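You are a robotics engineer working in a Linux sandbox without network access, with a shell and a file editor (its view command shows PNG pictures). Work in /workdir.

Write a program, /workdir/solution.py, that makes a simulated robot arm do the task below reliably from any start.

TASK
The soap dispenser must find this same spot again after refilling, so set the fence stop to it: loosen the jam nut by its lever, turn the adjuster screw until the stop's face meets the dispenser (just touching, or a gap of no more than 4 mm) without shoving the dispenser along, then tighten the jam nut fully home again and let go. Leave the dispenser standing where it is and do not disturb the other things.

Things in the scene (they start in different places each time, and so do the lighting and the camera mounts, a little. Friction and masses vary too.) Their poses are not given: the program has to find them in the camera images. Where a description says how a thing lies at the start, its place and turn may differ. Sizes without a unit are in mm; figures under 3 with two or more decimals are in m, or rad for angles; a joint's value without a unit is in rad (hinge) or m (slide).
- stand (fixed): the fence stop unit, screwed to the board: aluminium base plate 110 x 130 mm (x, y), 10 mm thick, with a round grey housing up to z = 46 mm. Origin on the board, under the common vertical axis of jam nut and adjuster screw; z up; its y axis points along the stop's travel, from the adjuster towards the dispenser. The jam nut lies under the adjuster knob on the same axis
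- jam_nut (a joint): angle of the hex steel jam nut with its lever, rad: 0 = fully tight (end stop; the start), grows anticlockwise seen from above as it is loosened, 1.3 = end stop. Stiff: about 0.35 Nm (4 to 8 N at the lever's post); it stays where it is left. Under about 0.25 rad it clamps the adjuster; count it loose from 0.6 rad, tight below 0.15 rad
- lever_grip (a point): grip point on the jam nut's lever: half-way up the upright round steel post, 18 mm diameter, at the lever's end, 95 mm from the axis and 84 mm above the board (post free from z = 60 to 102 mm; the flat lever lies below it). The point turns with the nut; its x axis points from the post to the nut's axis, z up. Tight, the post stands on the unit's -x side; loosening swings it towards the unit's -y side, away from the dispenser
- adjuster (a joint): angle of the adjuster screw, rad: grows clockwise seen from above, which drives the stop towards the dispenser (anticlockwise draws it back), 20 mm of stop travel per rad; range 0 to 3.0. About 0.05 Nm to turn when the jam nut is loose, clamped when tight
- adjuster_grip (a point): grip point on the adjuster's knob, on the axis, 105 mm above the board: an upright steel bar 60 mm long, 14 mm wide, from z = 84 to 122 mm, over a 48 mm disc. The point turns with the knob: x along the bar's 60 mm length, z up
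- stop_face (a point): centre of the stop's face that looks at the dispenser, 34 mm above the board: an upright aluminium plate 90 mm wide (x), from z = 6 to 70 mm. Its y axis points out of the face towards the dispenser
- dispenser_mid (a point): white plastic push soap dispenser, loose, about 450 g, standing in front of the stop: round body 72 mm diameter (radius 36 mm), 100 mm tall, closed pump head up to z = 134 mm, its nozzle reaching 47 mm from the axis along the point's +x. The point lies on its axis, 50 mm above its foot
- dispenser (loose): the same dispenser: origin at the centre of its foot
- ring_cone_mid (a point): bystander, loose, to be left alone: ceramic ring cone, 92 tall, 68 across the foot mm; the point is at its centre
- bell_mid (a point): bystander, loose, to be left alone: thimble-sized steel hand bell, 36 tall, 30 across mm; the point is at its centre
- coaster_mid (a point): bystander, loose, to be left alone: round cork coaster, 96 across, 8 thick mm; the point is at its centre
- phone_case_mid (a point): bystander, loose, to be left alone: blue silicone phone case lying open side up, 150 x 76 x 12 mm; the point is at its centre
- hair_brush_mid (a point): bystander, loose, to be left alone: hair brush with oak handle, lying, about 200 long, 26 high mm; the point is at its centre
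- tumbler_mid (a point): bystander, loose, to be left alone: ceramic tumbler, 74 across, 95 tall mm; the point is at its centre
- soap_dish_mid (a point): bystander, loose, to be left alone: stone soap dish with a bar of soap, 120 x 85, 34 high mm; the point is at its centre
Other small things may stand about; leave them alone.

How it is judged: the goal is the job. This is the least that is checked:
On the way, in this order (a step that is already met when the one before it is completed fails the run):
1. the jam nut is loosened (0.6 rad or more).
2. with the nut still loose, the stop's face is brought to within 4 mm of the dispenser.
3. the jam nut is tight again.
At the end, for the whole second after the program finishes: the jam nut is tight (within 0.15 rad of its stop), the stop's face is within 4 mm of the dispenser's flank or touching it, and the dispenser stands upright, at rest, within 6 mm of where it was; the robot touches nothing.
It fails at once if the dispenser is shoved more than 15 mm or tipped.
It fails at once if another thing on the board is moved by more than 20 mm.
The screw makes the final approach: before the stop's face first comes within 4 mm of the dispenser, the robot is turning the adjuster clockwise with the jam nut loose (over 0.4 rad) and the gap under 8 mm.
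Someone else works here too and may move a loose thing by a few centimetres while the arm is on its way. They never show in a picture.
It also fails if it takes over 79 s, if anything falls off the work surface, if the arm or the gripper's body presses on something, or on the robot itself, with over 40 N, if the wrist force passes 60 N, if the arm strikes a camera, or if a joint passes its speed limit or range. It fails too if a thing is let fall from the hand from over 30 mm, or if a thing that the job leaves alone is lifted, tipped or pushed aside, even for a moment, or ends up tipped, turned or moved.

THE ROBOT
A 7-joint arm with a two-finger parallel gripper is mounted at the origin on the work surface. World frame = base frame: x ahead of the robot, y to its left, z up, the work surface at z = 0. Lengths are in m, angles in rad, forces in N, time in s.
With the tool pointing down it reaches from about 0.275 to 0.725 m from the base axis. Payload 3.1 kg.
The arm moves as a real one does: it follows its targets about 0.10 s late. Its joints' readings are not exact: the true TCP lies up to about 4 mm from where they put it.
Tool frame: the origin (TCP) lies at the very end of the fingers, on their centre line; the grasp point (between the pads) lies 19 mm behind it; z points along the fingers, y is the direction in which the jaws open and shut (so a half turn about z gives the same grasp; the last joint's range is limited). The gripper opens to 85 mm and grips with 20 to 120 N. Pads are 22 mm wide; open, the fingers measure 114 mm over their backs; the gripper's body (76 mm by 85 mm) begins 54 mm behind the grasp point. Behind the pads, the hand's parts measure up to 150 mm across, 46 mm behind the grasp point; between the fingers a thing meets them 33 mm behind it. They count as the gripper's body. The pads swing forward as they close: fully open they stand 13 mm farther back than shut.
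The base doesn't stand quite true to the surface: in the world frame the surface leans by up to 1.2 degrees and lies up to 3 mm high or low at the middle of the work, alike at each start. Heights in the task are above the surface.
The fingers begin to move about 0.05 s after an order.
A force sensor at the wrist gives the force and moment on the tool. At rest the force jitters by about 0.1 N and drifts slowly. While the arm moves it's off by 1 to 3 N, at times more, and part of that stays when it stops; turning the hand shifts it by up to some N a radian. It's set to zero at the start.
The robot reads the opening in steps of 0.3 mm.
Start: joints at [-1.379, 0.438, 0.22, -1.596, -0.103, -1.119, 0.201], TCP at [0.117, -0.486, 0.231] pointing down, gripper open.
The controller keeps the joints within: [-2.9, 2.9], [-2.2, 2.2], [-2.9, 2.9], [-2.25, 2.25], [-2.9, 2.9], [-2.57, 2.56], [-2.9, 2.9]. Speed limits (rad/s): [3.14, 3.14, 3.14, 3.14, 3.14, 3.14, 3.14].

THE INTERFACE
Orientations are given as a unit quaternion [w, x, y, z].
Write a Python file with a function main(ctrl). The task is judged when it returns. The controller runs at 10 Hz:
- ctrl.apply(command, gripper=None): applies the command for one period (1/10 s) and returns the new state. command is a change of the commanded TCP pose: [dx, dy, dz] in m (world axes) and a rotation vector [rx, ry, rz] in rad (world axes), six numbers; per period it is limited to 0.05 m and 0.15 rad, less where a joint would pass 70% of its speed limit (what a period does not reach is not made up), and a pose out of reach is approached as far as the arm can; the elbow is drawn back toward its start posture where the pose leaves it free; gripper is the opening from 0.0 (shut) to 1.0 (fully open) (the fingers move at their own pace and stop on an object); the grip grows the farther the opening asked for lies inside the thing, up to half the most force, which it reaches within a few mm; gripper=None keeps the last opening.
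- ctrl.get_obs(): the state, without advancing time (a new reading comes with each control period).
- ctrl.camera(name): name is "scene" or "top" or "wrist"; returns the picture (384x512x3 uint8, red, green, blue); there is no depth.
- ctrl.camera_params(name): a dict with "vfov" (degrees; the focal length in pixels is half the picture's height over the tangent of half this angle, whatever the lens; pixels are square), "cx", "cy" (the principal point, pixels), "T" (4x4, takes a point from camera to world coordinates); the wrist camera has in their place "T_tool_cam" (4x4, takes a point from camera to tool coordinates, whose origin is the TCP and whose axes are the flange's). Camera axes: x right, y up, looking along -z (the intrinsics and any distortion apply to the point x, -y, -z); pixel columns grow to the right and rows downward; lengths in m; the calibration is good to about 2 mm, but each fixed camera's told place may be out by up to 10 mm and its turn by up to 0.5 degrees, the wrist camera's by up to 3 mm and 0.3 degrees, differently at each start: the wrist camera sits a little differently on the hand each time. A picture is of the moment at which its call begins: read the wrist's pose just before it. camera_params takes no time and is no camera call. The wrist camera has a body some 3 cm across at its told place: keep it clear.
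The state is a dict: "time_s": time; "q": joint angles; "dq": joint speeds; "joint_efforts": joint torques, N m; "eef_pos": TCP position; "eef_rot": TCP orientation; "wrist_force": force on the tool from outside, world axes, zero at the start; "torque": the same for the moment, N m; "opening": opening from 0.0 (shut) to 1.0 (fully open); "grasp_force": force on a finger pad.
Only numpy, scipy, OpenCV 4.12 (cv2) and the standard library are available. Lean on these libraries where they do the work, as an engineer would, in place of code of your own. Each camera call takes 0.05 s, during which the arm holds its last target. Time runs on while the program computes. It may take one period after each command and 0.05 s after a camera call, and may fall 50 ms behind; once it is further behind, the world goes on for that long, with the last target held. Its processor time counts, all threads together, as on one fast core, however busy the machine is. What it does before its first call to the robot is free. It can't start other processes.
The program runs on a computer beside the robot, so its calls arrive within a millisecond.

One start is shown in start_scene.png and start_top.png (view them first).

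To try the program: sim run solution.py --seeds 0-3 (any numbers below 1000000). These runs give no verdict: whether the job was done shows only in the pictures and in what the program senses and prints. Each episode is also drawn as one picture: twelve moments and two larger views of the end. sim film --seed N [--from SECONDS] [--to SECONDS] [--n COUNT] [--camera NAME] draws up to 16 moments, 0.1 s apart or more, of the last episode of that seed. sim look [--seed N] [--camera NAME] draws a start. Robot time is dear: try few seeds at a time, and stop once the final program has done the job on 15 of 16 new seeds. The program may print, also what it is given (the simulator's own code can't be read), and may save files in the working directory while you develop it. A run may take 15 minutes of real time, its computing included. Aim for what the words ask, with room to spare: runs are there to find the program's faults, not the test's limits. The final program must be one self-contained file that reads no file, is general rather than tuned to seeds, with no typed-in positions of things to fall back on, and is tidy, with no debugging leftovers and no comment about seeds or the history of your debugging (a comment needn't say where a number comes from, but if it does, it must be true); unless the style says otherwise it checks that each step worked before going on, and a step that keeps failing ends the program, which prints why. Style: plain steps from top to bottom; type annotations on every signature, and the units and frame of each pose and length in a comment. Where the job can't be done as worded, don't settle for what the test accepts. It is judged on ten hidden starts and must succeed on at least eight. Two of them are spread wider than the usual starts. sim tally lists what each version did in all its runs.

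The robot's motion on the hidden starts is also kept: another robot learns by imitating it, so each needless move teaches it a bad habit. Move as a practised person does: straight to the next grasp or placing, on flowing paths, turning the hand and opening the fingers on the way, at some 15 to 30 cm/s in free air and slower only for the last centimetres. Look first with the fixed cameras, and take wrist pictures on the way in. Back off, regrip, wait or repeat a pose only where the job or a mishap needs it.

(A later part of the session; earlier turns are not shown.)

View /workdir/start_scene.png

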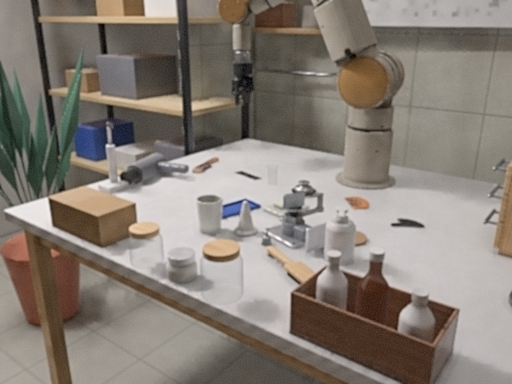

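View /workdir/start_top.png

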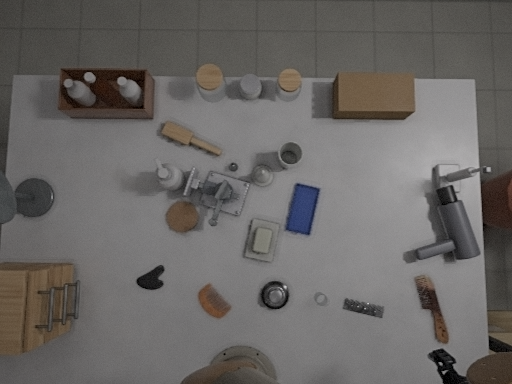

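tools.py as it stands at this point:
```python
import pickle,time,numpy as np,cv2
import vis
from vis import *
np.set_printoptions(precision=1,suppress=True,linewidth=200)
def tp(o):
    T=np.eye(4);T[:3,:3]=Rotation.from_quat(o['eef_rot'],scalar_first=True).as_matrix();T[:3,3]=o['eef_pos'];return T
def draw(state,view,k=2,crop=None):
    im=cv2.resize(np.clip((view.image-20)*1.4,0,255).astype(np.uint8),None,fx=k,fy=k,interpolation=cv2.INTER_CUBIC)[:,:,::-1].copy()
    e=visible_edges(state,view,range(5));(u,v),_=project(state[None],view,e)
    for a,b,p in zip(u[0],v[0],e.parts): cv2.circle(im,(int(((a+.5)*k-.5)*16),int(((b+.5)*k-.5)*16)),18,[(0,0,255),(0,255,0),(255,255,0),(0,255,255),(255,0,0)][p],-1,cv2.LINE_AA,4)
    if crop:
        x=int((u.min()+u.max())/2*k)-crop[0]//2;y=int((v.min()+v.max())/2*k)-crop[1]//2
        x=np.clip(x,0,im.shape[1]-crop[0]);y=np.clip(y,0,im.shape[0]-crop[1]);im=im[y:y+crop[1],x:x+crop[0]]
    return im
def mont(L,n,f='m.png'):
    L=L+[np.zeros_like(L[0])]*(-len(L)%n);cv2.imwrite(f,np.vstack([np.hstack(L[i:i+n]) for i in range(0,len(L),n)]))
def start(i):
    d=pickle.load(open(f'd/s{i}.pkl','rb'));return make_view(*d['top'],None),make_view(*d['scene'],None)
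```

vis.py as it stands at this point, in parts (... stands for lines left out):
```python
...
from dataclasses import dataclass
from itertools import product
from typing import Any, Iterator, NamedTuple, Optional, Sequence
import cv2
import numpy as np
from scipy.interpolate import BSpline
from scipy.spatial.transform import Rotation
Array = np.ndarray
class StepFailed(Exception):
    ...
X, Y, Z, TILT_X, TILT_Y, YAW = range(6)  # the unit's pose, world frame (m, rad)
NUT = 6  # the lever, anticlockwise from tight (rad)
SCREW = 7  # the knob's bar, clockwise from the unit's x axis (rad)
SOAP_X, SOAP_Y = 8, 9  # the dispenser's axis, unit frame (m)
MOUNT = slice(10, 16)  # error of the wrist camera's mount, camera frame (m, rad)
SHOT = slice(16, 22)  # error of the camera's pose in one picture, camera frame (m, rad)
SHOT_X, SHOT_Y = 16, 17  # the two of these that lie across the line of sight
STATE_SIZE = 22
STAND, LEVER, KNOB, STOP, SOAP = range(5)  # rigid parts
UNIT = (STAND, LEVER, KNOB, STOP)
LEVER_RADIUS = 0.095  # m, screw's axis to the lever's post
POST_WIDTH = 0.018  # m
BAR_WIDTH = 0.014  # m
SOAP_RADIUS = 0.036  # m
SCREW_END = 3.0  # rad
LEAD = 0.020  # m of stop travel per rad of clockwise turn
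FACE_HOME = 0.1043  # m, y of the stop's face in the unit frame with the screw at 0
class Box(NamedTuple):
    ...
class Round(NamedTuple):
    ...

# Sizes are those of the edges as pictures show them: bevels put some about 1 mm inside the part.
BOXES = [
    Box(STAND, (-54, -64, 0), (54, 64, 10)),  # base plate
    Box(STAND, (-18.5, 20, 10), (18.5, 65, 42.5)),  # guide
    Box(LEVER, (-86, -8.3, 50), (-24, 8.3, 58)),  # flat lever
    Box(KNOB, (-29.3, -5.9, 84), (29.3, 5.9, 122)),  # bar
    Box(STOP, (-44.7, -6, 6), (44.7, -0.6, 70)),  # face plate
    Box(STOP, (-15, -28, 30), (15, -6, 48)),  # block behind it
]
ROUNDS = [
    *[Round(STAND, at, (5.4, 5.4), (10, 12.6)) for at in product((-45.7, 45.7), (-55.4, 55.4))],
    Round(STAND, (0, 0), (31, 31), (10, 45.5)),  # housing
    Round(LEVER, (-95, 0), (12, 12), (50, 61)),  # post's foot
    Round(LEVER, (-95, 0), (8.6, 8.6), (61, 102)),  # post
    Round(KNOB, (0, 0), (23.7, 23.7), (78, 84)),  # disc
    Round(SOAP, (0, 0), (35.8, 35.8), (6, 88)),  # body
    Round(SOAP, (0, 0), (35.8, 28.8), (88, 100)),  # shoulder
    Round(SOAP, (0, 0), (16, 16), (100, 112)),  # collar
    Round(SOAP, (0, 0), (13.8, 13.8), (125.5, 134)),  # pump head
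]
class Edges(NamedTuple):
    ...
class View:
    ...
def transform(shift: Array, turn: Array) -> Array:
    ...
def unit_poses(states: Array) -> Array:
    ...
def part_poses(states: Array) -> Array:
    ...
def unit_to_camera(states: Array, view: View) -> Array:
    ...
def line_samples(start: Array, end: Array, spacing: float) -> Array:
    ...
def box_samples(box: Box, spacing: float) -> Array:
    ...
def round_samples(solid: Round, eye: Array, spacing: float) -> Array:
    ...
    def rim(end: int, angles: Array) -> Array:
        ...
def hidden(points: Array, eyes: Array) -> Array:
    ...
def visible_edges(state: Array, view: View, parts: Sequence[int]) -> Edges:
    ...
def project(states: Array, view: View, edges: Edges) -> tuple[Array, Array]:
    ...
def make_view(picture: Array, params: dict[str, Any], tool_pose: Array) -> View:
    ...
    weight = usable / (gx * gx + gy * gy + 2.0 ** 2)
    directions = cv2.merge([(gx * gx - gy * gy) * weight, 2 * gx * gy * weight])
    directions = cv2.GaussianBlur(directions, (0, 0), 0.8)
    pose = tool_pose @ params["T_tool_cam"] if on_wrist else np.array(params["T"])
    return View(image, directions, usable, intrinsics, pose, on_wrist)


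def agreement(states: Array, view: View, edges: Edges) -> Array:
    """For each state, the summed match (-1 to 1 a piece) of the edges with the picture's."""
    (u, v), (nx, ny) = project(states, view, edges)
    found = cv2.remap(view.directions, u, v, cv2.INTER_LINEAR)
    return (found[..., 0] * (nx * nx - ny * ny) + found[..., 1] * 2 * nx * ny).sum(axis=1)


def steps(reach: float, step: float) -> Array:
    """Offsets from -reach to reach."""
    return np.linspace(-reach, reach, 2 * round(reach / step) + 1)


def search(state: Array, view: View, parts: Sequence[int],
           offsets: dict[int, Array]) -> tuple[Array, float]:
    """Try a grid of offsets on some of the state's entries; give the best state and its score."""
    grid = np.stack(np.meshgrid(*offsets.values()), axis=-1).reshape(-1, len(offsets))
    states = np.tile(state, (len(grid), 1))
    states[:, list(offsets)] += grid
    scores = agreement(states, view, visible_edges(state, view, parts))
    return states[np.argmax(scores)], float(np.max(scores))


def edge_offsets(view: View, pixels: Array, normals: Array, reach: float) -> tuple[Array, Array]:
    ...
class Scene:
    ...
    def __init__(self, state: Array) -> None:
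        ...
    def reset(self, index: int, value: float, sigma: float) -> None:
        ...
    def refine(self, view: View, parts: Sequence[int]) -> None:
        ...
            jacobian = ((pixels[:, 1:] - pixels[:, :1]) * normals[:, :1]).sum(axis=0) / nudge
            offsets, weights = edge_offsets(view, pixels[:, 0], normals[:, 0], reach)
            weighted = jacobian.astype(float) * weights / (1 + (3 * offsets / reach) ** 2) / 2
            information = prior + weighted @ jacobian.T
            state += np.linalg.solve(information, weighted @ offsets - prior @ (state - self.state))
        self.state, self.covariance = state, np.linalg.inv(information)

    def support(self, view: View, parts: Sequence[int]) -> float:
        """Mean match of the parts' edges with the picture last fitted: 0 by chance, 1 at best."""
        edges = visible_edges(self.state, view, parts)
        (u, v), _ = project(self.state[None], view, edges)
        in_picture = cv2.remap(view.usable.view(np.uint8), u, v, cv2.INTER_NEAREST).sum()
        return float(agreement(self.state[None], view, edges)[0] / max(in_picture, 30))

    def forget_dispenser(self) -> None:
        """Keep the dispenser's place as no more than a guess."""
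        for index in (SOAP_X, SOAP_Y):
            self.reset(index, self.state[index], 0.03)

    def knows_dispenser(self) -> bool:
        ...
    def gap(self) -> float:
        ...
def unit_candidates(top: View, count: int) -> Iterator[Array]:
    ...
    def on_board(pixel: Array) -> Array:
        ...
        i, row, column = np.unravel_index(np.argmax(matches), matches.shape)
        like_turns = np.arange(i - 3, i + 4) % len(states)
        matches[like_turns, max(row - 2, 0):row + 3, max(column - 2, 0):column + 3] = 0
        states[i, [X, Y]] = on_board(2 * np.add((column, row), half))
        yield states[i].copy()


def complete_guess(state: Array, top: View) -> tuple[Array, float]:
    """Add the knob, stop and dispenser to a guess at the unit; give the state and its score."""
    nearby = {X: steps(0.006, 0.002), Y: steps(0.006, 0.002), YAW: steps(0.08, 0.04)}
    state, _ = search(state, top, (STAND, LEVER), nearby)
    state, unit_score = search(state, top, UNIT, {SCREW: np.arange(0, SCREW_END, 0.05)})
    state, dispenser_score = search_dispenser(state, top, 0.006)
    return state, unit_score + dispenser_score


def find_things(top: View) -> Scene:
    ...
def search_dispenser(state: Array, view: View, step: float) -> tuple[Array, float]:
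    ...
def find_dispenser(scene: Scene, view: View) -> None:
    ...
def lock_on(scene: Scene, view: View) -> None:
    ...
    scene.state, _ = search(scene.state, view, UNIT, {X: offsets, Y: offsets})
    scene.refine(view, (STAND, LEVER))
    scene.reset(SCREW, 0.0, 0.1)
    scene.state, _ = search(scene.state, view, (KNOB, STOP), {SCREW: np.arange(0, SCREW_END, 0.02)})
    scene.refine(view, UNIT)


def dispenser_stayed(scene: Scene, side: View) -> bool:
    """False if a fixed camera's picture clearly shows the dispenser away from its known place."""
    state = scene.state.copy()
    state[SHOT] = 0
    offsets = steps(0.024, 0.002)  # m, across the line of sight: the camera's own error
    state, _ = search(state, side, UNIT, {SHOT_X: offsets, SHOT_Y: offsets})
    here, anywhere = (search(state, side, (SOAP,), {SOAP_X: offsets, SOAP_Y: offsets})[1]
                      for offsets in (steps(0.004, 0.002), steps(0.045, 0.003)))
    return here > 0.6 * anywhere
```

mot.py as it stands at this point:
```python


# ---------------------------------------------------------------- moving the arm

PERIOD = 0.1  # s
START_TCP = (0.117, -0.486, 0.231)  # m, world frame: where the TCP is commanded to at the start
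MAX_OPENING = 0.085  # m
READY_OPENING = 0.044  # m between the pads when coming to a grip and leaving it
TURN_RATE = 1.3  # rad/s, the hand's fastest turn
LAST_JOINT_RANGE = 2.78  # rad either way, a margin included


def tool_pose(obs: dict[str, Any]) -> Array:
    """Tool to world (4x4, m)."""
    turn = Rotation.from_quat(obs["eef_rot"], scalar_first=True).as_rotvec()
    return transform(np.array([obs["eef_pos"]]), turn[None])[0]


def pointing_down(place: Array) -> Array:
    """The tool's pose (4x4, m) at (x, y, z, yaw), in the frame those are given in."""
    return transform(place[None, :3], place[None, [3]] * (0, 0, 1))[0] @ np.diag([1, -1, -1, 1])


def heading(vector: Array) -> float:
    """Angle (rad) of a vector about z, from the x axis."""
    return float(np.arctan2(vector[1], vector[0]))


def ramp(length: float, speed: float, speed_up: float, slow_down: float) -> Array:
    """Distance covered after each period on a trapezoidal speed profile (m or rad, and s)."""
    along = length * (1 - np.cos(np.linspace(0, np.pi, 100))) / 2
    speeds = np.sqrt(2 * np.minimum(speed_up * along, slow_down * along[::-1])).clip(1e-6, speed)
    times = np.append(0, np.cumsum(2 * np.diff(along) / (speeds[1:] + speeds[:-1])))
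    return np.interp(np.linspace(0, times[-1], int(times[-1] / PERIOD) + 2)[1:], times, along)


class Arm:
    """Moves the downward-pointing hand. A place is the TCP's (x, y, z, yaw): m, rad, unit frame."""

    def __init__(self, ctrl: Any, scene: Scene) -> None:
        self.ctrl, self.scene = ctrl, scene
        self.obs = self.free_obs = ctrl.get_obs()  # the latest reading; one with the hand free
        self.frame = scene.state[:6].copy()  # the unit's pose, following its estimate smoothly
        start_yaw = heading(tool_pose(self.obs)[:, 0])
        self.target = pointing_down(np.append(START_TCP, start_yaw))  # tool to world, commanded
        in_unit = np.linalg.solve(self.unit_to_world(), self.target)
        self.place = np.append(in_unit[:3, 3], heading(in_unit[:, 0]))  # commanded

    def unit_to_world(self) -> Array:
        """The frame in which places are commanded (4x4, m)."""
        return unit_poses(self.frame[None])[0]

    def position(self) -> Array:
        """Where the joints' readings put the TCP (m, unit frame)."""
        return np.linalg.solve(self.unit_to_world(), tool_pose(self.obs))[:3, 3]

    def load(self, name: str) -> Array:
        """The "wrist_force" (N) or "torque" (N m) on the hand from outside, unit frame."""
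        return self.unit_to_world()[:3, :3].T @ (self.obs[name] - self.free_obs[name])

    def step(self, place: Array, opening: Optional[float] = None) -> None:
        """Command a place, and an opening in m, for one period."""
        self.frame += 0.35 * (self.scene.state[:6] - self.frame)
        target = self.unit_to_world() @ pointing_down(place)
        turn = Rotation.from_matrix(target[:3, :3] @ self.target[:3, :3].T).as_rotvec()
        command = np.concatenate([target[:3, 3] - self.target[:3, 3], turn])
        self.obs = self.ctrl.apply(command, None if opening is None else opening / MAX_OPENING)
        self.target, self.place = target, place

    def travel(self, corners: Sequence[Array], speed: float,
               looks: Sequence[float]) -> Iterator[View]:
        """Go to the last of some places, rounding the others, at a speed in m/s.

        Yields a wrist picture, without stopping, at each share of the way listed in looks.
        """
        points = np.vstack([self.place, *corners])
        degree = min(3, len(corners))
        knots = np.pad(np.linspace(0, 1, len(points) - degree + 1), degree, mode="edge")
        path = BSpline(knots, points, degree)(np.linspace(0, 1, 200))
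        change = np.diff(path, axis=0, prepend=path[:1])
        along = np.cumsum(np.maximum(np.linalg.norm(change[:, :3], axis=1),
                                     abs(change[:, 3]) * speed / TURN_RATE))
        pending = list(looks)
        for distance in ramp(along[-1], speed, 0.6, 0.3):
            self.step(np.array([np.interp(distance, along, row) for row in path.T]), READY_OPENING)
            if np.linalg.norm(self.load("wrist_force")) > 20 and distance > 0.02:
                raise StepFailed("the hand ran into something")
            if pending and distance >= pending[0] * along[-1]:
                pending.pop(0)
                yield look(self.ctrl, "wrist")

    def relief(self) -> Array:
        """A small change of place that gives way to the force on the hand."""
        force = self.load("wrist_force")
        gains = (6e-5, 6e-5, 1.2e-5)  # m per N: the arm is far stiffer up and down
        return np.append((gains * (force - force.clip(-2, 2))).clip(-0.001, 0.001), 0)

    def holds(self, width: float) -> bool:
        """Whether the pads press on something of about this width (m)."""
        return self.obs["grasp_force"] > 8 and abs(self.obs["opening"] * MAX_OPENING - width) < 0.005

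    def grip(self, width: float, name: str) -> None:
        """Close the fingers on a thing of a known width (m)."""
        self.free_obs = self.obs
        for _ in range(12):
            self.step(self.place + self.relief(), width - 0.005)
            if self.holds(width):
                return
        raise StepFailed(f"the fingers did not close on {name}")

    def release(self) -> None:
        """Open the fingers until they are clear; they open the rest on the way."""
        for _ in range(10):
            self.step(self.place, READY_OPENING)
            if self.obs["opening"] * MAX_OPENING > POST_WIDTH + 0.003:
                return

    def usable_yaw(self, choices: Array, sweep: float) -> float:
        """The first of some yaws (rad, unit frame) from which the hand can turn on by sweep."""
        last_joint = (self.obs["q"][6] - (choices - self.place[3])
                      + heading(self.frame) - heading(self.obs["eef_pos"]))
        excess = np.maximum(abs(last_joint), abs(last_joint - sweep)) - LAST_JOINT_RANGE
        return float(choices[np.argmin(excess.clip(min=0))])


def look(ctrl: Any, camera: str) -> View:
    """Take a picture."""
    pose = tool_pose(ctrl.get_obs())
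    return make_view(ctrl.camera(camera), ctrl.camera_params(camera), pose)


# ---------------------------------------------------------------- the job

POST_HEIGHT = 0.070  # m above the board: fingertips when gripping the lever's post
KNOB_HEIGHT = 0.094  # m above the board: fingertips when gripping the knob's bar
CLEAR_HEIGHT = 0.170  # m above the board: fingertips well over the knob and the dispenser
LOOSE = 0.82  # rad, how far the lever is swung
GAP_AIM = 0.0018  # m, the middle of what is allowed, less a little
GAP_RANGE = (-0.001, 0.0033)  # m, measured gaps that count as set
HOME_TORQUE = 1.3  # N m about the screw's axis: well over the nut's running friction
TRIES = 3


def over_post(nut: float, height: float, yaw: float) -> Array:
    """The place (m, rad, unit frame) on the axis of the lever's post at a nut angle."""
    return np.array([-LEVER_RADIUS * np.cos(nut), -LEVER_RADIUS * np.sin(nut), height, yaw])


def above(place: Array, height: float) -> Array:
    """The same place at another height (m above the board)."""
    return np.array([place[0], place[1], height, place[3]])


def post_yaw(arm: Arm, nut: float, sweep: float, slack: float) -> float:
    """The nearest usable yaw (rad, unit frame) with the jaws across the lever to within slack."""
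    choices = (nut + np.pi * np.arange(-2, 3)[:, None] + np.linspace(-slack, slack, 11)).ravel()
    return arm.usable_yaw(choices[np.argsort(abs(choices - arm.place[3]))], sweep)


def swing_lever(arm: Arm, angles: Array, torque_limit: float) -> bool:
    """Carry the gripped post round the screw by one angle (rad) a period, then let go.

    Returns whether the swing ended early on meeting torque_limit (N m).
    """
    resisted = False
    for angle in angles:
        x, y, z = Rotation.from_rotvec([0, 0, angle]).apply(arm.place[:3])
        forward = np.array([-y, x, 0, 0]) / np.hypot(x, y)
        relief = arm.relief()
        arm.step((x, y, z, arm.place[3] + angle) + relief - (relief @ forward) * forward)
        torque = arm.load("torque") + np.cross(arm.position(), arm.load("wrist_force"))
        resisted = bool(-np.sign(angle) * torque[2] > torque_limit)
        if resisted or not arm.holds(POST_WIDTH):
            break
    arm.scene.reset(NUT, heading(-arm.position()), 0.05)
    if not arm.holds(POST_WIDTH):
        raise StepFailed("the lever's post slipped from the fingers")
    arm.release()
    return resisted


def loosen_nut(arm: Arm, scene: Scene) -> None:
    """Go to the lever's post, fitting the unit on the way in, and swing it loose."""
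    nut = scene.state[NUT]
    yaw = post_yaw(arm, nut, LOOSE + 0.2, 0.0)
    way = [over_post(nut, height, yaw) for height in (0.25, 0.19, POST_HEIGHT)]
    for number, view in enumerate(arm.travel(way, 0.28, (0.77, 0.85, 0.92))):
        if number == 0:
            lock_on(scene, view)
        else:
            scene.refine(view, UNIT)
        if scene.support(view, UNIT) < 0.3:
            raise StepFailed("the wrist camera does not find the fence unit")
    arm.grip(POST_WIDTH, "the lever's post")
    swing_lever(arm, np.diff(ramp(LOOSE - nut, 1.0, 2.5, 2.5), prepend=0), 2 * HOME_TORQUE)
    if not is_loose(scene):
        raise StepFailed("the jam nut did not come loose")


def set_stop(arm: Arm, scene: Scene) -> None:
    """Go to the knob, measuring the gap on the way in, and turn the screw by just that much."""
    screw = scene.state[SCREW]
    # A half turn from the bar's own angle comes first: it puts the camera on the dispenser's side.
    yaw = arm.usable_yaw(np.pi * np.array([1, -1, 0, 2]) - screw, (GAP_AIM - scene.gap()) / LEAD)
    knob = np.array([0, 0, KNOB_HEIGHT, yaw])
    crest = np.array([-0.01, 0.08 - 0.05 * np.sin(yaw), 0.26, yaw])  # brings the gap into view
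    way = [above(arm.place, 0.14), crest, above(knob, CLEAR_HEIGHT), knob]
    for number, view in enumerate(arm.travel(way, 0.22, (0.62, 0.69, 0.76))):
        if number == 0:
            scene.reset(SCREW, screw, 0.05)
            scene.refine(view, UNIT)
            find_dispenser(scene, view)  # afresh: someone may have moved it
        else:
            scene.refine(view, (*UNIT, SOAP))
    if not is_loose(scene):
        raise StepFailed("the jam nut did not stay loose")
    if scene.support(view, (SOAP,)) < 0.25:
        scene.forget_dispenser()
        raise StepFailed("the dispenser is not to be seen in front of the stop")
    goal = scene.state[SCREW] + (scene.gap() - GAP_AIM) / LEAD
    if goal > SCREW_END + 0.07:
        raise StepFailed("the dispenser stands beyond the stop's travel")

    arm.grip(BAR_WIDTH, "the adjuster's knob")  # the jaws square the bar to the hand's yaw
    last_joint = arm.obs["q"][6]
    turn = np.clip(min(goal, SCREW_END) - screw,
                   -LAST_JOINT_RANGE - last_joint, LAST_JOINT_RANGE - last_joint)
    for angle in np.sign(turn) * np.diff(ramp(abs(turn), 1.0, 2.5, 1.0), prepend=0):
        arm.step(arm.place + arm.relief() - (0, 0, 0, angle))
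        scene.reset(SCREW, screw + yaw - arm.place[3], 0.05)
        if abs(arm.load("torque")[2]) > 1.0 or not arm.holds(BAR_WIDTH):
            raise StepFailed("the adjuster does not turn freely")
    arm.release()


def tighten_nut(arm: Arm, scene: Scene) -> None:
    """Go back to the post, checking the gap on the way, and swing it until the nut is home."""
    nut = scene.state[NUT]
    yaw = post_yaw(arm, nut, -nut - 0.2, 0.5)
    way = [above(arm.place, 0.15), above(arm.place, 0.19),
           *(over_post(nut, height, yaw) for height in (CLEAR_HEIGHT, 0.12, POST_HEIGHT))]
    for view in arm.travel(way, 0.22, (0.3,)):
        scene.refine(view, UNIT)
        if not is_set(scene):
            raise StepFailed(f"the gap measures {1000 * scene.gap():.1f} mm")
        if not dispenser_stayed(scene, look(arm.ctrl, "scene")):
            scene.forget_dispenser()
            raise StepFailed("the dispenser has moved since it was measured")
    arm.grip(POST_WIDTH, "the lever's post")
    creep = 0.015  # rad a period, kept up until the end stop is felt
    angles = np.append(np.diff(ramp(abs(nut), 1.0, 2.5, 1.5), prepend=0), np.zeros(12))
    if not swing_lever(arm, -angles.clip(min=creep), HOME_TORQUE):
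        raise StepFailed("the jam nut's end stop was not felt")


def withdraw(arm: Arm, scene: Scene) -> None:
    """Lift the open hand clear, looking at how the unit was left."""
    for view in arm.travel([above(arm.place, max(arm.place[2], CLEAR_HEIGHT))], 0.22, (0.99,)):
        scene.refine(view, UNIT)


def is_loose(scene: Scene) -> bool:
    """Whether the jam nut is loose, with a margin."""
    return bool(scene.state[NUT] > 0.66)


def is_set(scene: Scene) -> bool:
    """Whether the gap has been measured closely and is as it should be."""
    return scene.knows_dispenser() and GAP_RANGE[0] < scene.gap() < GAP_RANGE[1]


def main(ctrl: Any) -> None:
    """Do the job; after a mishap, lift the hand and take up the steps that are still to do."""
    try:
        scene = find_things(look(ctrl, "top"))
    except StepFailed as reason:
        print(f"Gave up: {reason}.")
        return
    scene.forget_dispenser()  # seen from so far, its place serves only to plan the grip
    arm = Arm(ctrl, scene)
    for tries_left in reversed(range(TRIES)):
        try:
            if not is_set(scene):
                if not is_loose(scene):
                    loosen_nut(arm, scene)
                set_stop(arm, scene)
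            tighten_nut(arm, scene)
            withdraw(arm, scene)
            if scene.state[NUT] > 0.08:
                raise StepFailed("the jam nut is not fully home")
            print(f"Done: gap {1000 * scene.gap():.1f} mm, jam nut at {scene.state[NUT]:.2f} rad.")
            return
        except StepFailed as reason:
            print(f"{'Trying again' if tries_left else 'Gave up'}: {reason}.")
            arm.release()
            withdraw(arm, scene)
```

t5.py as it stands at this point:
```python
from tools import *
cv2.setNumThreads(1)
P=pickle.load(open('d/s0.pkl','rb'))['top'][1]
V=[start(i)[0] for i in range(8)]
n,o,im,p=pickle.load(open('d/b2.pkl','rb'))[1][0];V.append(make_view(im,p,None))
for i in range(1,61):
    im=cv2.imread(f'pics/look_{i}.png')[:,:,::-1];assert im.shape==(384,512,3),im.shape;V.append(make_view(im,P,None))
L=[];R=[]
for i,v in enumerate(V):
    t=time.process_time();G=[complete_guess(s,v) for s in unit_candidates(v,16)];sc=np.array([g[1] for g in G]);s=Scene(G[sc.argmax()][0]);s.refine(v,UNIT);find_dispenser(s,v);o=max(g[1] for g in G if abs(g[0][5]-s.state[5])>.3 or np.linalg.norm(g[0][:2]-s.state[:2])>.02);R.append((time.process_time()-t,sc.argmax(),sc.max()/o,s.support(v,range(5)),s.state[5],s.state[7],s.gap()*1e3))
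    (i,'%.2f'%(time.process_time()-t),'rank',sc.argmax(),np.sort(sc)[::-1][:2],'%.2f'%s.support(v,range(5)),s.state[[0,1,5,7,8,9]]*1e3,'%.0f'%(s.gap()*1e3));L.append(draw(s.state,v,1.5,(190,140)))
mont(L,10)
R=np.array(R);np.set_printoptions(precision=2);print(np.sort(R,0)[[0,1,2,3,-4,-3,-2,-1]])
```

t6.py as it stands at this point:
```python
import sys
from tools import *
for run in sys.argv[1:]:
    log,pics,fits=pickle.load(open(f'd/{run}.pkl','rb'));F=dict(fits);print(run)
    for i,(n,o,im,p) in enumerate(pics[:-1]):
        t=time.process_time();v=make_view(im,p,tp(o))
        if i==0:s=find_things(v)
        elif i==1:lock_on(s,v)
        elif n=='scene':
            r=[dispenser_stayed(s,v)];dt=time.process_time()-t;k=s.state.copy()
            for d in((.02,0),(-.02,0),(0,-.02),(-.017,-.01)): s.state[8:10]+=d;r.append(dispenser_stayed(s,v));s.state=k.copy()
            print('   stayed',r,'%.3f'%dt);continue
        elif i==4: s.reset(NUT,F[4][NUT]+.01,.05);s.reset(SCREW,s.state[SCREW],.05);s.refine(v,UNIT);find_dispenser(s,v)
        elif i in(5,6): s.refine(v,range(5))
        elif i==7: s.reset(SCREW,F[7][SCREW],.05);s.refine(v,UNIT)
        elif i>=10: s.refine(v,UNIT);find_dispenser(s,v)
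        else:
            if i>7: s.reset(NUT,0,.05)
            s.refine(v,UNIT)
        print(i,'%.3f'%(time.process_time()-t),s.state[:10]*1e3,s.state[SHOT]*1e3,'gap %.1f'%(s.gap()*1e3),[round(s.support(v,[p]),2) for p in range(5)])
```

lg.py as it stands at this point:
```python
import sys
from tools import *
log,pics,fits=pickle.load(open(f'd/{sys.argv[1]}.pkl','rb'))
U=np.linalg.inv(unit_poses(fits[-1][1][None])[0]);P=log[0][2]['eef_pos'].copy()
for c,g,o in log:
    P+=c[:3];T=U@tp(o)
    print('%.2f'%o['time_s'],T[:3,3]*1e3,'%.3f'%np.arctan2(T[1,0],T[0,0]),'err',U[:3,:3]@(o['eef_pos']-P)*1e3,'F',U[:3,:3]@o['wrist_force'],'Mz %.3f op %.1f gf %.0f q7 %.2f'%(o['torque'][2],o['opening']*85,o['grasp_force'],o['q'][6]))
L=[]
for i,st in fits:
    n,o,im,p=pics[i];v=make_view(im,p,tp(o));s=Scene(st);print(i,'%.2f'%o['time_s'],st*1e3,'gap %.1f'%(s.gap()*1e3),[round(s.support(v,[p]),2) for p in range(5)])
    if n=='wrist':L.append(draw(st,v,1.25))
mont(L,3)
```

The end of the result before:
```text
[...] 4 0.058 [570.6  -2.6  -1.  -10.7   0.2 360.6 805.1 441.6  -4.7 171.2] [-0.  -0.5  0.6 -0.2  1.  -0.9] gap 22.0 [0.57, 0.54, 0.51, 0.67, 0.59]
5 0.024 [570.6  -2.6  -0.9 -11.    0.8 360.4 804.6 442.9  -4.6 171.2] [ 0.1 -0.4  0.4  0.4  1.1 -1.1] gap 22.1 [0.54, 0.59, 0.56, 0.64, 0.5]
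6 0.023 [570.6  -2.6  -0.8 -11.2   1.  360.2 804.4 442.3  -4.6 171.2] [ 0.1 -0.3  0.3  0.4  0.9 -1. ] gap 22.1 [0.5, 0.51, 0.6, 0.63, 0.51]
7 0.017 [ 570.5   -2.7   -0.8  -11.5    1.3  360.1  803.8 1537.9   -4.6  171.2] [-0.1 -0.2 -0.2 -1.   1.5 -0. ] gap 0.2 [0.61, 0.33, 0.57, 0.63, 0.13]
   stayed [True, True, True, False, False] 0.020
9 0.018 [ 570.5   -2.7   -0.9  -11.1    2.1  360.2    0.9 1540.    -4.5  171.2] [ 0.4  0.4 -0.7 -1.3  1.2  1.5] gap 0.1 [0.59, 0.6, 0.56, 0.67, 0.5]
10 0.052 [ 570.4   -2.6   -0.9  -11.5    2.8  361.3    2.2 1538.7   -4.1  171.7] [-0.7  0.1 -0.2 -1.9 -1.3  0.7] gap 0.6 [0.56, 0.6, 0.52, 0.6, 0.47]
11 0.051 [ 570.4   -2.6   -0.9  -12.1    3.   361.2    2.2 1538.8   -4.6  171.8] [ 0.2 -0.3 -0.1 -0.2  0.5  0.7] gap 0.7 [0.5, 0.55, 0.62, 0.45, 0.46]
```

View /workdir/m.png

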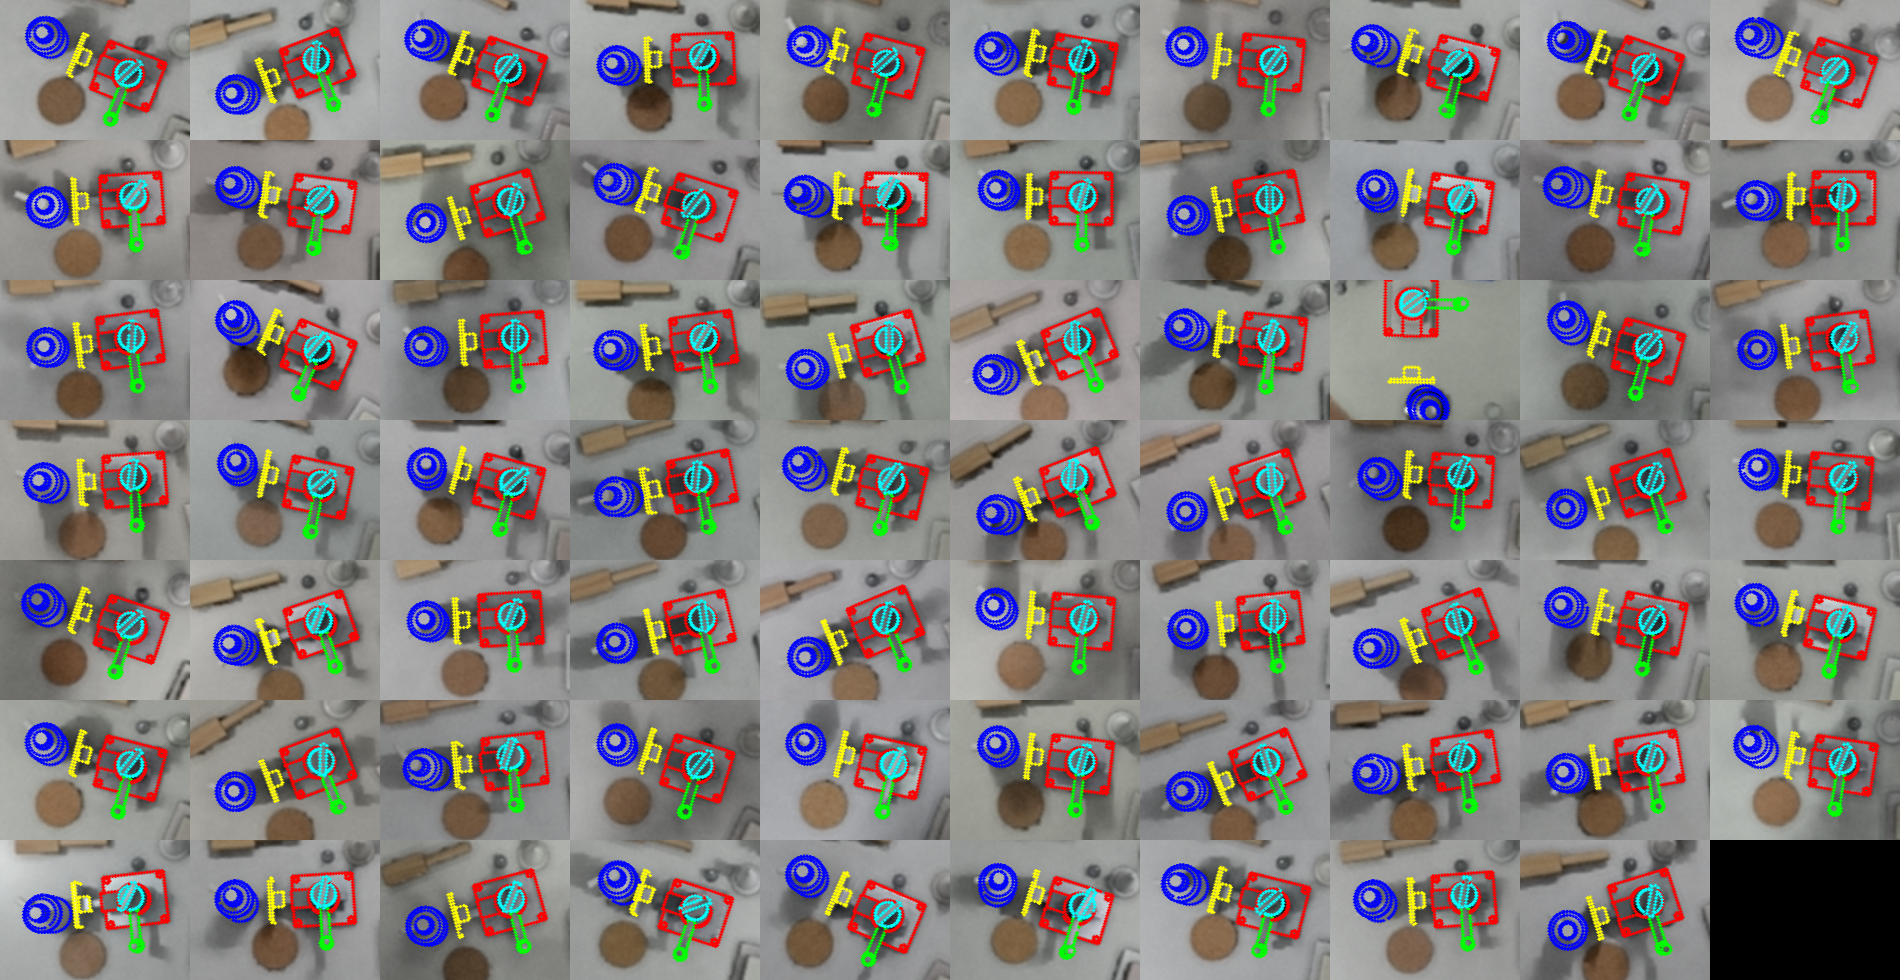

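```bash
cd /workdir; python3 - <<'E'
s=open('vis.py').read()
def rep(a,b):
    global s
    assert a in s,a
    s=s.replace(a,b)
rep('0.1043','0.105');rep('(-44.7, -6, 6), (44.7, -0.6, 70)','(-44.7, -6.7, 6), (44.7, -1.3, 70)');rep('(-15, -28, 30), (15, -6, 48)','(-15, -28.7, 30), (15, -6.7, 48)')
a=s.index('    def support(');b=s.index('    def forget_dispenser');s=s[:a]+s[b:]
a=s.index('def agreement');b=s.index('def steps')
s=s[:a]+'''def agreement(states: Array, view: View, edges: Edges) -> Array:
    """Match (states, edges) of each edge with the picture: -1 to 1, and 0 where it is not seen."""
    (u, v), (nx, ny) = project(states, view, edges)
    found = cv2.remap(view.directions, u, v, cv2.INTER_LINEAR)
    return found[..., 0] * (nx * nx - ny * ny) + found[..., 1] * 2 * nx * ny


def support(state: Array, view: View) -> Array:
    """For each part, the mean match of its edges with the picture: 0 by chance, 1 at best."""
    edges = visible_edges(state, view, (*UNIT, SOAP))
    matches = agreement(state[None], view, edges)[0]
    seen = np.bincount(edges.parts, matches != 0, minlength=5)
    return np.bincount(edges.parts, matches, minlength=5) / seen.clip(min=25)


'''+s[b:]
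rep("visible_edges(state, view, parts))\n    return states","visible_edges(state, view, parts)).sum(axis=1)\n    return states")
a=s.index('def complete_guess');b=s.index('def dispenser_stayed')
s=s[:a]+'''def search_screw(state: Array, view: View, step: float) -> Array:
    """Search the screw's whole range in steps of a given size (rad)."""
    offsets = np.arange(0, SCREW_END + step, step) - state[SCREW]
    return search(state, view, (KNOB, STOP), {SCREW: offsets})[0]


def search_dispenser(state: Array, view: View, step: float) -> Array:
    """Search all the room in front of the stop, first in steps of a given size (m), then finer."""
    state = state.copy()
    state[[SOAP_X, SOAP_Y]] = 0, FACE_HOME + LEAD * state[SCREW] + SOAP_RADIUS + 0.03
    room = {SOAP_X: steps(0.054, step), SOAP_Y: np.arange(-0.033, 0.04, step)}
    nearby = dict.fromkeys(room, steps(step, step / 3))
    for offsets in (room, nearby):
        state, _ = search(state, view, (SOAP,), offsets)
    return state


def complete_guess(state: Array, top: View) -> Array:
    """Sharpen a guess at the unit's pose and add the knob, the stop and the dispenser to it."""
    nearby = {X: steps(0.006, 0.002), Y: steps(0.006, 0.002), YAW: steps(0.08, 0.04)}
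    state, _ = search(state, top, (STAND, LEVER), nearby)
    return search_dispenser(search_screw(state, top, 0.05), top, 0.004)


def find_things(top: View) -> Scene:
    """Locate everything in the top camera's picture: the guess in which all parts match wins."""
    guesses = [complete_guess(state, top) for state in unit_candidates(top, 12)]
    scene = Scene(max(guesses, key=lambda state: support(state, top).clip(min=0.02).prod()))
    scene.refine(top, (*UNIT, SOAP))
    if support(scene.state, top).mean() < 0.2:
        raise StepFailed("the fence unit is not to be seen from above")
    return scene


def find_unit(scene: Scene, view: View) -> None:
    """Fit the unit to a wrist picture when its place is known only to a centimetre or two."""
    scene.state[SHOT] = 0
    scene.state, _ = search(scene.state, view, UNIT, dict.fromkeys((X, Y), steps(0.026, 0.002)))
    scene.refine(view, (STAND, LEVER))


def find_screw(scene: Scene, view: View) -> None:
    """Find the screw's angle afresh in a wrist picture to which the stand has just been fitted."""
    scene.reset(SCREW, search_screw(scene.state, view, 0.02)[SCREW], 0.05)
    scene.refine(view, UNIT)


def find_dispenser(scene: Scene, view: View) -> None:
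    """Find the dispenser afresh in a wrist picture to which the unit has just been fitted."""
    state = search_dispenser(scene.state, view, 0.002)
    if not scene.knows_dispenser() or np.linalg.norm(state - scene.state) > 0.002:
        for index in (SOAP_X, SOAP_Y):
            scene.reset(index, state[index], 0.005)
    scene.refine(view, (*UNIT, SOAP))


'''+s[b:]
rep("    return here > 0.6 * anywhere","    print('ratio %.2f'%(here/anywhere),end=' ')\n    return here > 0.6 * anywhere")
open('vis.py','w').write(s)
s=open('mot.py').read()
rep('''            lock_on(scene, view)
        else:
            scene.refine(view, UNIT)
        if scene.support(view, UNIT) < 0.3:
''','''            find_unit(scene, view)
        else:
            scene.refine(view, (STAND, LEVER))
            find_screw(scene, view)
        if support(scene.state, view)[[STAND, LEVER]].mean() < 0.28:
''')
rep('''    for number, view in enumerate(arm.travel(way, 0.22, (0.62, 0.69, 0.76))):
        if number == 0:
            scene.reset(SCREW, screw, 0.05)
            scene.refine(view, UNIT)
            find_dispenser(scene, view)  # afresh: someone may have moved it
        else:
            scene.refine(view, (*UNIT, SOAP))
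''','''    for view in arm.travel(way, 0.22, (0.64, 0.74)):
        scene.refine(view, (STAND, LEVER))
        find_screw(scene, view)
        find_dispenser(scene, view)
        if abs(scene.state[SCREW] - screw) > 0.15:
            raise StepFailed("the knob does not stand as first seen")
''')
rep('scene.support(view, (SOAP,)) < 0.25','support(scene.state, view)[SOAP] < 0.25')
rep('''    def grip(self, width: float, name: str) -> None:
        """Close the fingers on a thing of a known width (m)."""''','''    def grip(self, width: float, name: str) -> None:
        """Close on a thing of a known width (m); lightly, so that the pads slide under strain."""''')
rep('width - 0.005)','width - 0.002)')
rep('GAP_AIM = 0.0018  # m, the middle of what is allowed, less a little','GAP_AIM = 0.0018  # m, near the middle of what is allowed')
open('mot.py','w').write(s)
E
cat > t5.py <<'E'
from tools import *
cv2.setNumThreads(1)
P=pickle.load(open('d/s0.pkl','rb'))['top'][1]
V=[start(i)[0] for i in range(8)]
n,o,im,p=pickle.load(open('d/b2.pkl','rb'))[1][0];V.append(make_view(im,p,None))
for i in range(1,61): V.append(make_view(cv2.imread(f'pics/look_{i}.png')[:,:,::-1],P,None))
R=[]
for i,v in enumerate(V):
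    t=time.process_time();G=[complete_guess(s,v) for s in unit_candidates(v,12)];sc=np.array([support(g,v).clip(min=.02).prod()**.2 for g in G]);s=Scene(G[sc.argmax()].copy());s.refine(v,range(5))
    o=max(c for c,g in zip(sc,G) if abs(g[5]-s.state[5])>.3 or np.linalg.norm(g[:2]-s.state[:2])>.02);R.append((time.process_time()-t,sc.argmax(),sc.max()/o,support(s.state,v).mean(),s.state[5],s.state[7],s.gap()*1e3))
    if i<8:
        k=s.state.copy()
        for d in((0,0),(.02,0),(-.02,0),(0,.02),(-.017,-.01)): s.state[8:10]+=d;dispenser_stayed(s,start(i)[1]);s.state=k.copy()
        print()
R=np.array(R);np.set_printoptions(precision=2);print(np.sort(R,0)[[0,1,2,3,-4,-3,-2,-1]])
E
sed -i 's/elif i==1:lock_on(s,v)/elif i==1:find_unit(s,v)\n        elif i in(2,3):s.refine(v,(0,1));find_screw(s,v)/; s/elif i==4:.*/elif i==4: s.reset(NUT,F[4][NUT]+.01,.05);s.forget_dispenser();s.refine(v,(0,1));find_screw(s,v);find_dispenser(s,v)/; s/elif i in(5,6):.*/elif i in(5,6): s.refine(v,(0,1));find_screw(s,v);find_dispenser(s,v)/' t6.py
sed -i 's/\[round(s.support(v,\[p\]),2) for p in range(5)\]/(support(s.state,v)*100).astype(int)/' t6.py lg.py
export OPENBLAS_NUM_THREADS=1; python3 t5.py; python3 t6.py a3 b0 b1
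```

```text
ratio 0.74 ratio 0.53 ratio 0.29 ratio 0.71 ratio 0.26 
ratio 0.99 ratio 0.97 ratio 0.78 ratio 0.38 ratio 0.64 
ratio 1.01 ratio 0.07 ratio 0.24 ratio 0.60 ratio 0.37 
ratio 1.00 ratio 0.64 ratio 0.17 ratio 0.50 ratio 0.16 
ratio 0.74 ratio 0.44 ratio 0.62 ratio 0.46 ratio 0.79 
ratio 1.00 ratio 0.39 ratio 0.35 ratio 0.41 ratio 0.31 
ratio 1.02 ratio 0.35 ratio 0.58 ratio 0.23 ratio 0.75 
ratio 0.91 ratio 0.70 ratio 0.23 ratio 0.32 ratio 0.52 
[[ 0.35  0.    1.14  0.24 -0.49  0.1   2.75]
 [ 0.35  0.    1.3   0.28 -0.42  0.11  8.05]
 [ 0.35  0.    1.4   0.3  -0.41  0.11 12.27]
 [ 0.35  0.    1.47  0.31 -0.41  0.12 12.43]
 [ 0.4   3.    3.36  0.43  0.36  0.78 32.21]
 [ 0.41  4.    3.4   0.44  0.38  0.78 32.38]
 [ 0.41  8.    3.45  0.44  0.39  0.91 32.66]
 [ 0.43 11.    3.59  0.44  0.4   1.24 33.13]]
a3
0 0.363 [562.1   8.9   1.2  -9.2   1.6  63.1  -0.5 560.8  -8.  176. ] [-0.5  0.6  2.7  0.2 -1.1  0.2] gap 23.8 [38 29 38 45 29]
1 0.032 [562.1  17.9   0.8 -11.4  -7.1  63.4  -1.5 561.6  -7.6 176.1] [-0.  -0.  -0.   0.9  0.   0. ] gap 23.8 [60 60 39  0  0]
2 0.031 [561.8  17.9  -0.  -11.3  -6.5  64.   -0.7 580.3  -7.5 176.1] [-0.1  0.1 -0.2 -0.2 -0.5  1.1] gap 23.5 [62 56 50 60 -2]
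3 0.029 [561.6  17.6  -0.4 -11.8  -5.1  64.9  -0.3 574.6  -7.5 176.1] [-0.   0.2 -0.3 -0.7 -0.7  2.1] gap 23.6 [55 64 59 73 19]
4 0.075 [562.8  17.7  -0.4 -14.9  -6.6  65.2 781.8 550.9 -10.4 171.1] [ 0.1  0.  -0.  -0.6  0.1  0.5] gap 19.1 [61 51 59 80 63]
5 0.073 [562.7  17.7  -0.4 -15.1  -5.1  65.4 780.7 537.6 -10.5 171.1] [ 0.3 -0.2 -0.1  0.8  0.4  0.7] gap 19.3 [58 54 54 72 58]
6 0.073 [562.8  17.8  -0.3 -15.2  -4.9  65.7 780.3 534.7 -10.4 171.1] [ 0.2 -0.1 -0.1  0.3  0.2  0.6] gap 19.4 [58 53 47 73 63]
7 0.017 [ 562.8   17.8   -0.4  -15.4   -5.2   66.3  780.2 1675.4  -10.4  171.1] [-0.6 -0.  -0.3 -0.4 -2.2  1.9] gap -3.4 [61 44 59 64  1]
8 0.016 [ 562.7   17.8   -0.4  -15.    -5.    66.2    1.2 1676.1  -10.4  171.1] [ 0.3  0.2 -0.1 -0.4  1.   0.9] gap -3.5 [58 59 64 47 27]
b0
0 0.371 [ 528.3  -37.5   -2.2   -2.4    0.  -386.4   -0.5  458.6    9.2  179. ] [-0.2 -0.4 -5.  -0.1 -0.3  0. ] gap 28.8 [27 28 31 54 30]
1 0.030 [ 521.1  -34.7   -2.4   -1.8   -2.5 -381.5   -0.3  457.5    9.9  178.9] [-0.   0.  -0.   0.2  0.1  0.6] gap 28.8 [55 54 52 56  0]
2 0.029 [ 520.9  -34.8   -2.4   -3.6   -1.1 -381.1    0.5  455.9    9.9  178.9] [-0.2  0.   0.3 -0.6 -0.8 -0.2] gap 28.8 [63 58 60 63 32]
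3 0.028 [ 520.8  -35.1   -2.5   -3.8   -0.2 -381.2   -0.2  457.4    9.9  178.9] [ 0.2  0.2  0.2 -1.4 -0.2 -0.7] gap 28.8 [60 57 66 69 28]
4 0.069 [ 523.3  -36.7   -2.7   -4.3   -1.2 -381.3  778.2  472.1    7.9  178.6] [ 0.   0.2 -0.5 -0.5 -0.6 -0.1] gap 28.2 [57 49 51 72 57]
5 0.071 [ 523.5  -36.8   -2.9   -5.3   -0.9 -381.   777.   463.2    8.   178.6] [ 0.4  0.3 -0.5 -0.8  0.3  0.9] gap 28.3 [54 54 56 68 55]
6 0.069 [ 523.5  -36.7   -3.    -5.8   -0.9 -380.5  776.3  458.9    8.1  178.5] [ 0.4  0.3 -0.3 -0.6  0.4  0.9] gap 28.4 [53 46 58 70 53]
7 0.016 [ 523.5  -36.8   -2.9   -5.6   -0.8 -380.8  776.1 1995.9    8.   178.5] [ 0.3 -0.3  0.8 -0.2  1.2 -1.2] gap -2.4 [63 54 56 72  2]
ratio 0.98 ratio 0.47 ratio 0.33 ratio 0.27 ratio 0.38    stayed [True, False, False, False, False] 0.017
9 0.018 [ 523.5  -36.7   -2.9   -5.3   -0.8 -380.9    0.3 1993.5    8.   178.5] [ 0.3 -0.   0.7 -0.4  1.3 -0.2] gap -2.3 [61 60 64 67 16]
10 0.061 [ 523.4  -36.7   -2.8   -5.     0.2 -380.9    0.9 1993.4    8.   181. ] [-0.3 -0.1  0.3 -2.4 -0.9 -1.6] gap 0.2 [57 58 57 64 49]
11 0.060 [ 523.4  -36.6   -2.9   -5.3    0.1 -381.1    0.7 1993.7    7.9  181.3] [ 0.5  0.6  0.4 -0.7  0.1  0.7] gap 0.4 [51 56 55 56 50]
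b1
0 0.365 [563.    7.5   1.5  -7.4  -0.6 347.4  -0.8 468.9  -8.3 172.8] [-0.5  0.3  3.4  0.3 -0.8  0.3] gap 22.4 [31 38 40 48 40]
1 0.030 [568.8  -0.7  -0.7  -4.6   1.7 356.9  -1.2 469.7  -7.3 173. ] [-0.   0.1 -0.1 -0.3  0.   0.9] gap 22.6 [49 51 55 60 25]
2 0.029 [568.2  -0.6  -2.   -4.6   1.3 362.7  -2.3 466.5  -6.5 173.1] [-0.2  0.2 -0.3 -0.2 -1.2  2.2] gap 22.7 [54 55 62 66 18]
3 0.029 [568.1  -0.9  -2.4  -4.6   1.6 363.5  -2.7 467.9  -6.4 173.1] [ 0.   0.1 -0.1 -0.5 -0.5  1.2] gap 22.7 [57 53 65 66 20]
4 0.073 [570.4  -2.4  -1.8  -8.8   2.3 362.7 804.2 443.7  -4.5 171.2] [ 0.1 -0.5  0.9 -0.4  1.1 -0.9] gap 21.4 [56 53 49 66 56]
5 0.070 [570.4  -2.4  -1.6  -9.6   2.9 362.4 803.3 446.8  -4.4 171.3] [ 0.1 -0.4  0.6 -0.   0.7 -1.1] gap 21.3 [53 57 56 64 49]
6 0.071 [570.4  -2.4  -1.4 -10.1   3.2 362.2 803.  437.6  -4.5 171.2] [ 0.2 -0.3  0.4  0.1  0.6 -1.3] gap 21.5 [50 50 59 64 51]
7 0.016 [ 570.4   -2.5   -1.4  -10.3    3.3  362.   802.8 1541.4   -4.5  171.2] [-0.2 -0.3 -0.2 -1.4  0.7 -0.6] gap -0.6 [60 42 58 61 15]
ratio 0.90 ratio 0.88 ratio 0.78 ratio 0.11 ratio 0.50    stayed [True, True, True, False, False] 0.018
9 0.016 [ 570.4   -2.5   -1.5  -10.1    3.6  362.1    0.2 1542.3   -4.5  171.2] [ 0.3  0.2 -0.7 -0.8  0.5  0.8] gap -0.6 [59 60 56 66 45]
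10 0.060 [ 570.3   -2.4   -1.6  -10.     4.2  362.3    2.6 1540.9   -4.4  171.3] [-0.5  0.2  0.  -1.6 -0.1 -0.2] gap -0.5 [55 58 51 60 46]
11 0.062 [ 570.3   -2.4   -1.5  -10.3    4.3  362.2    2.5 1540.3   -4.4  171.4] [ 0.4 -0.2  0.3 -0.6  0.4  1.5] gap -0.4 [50 58 60 46 46]
```

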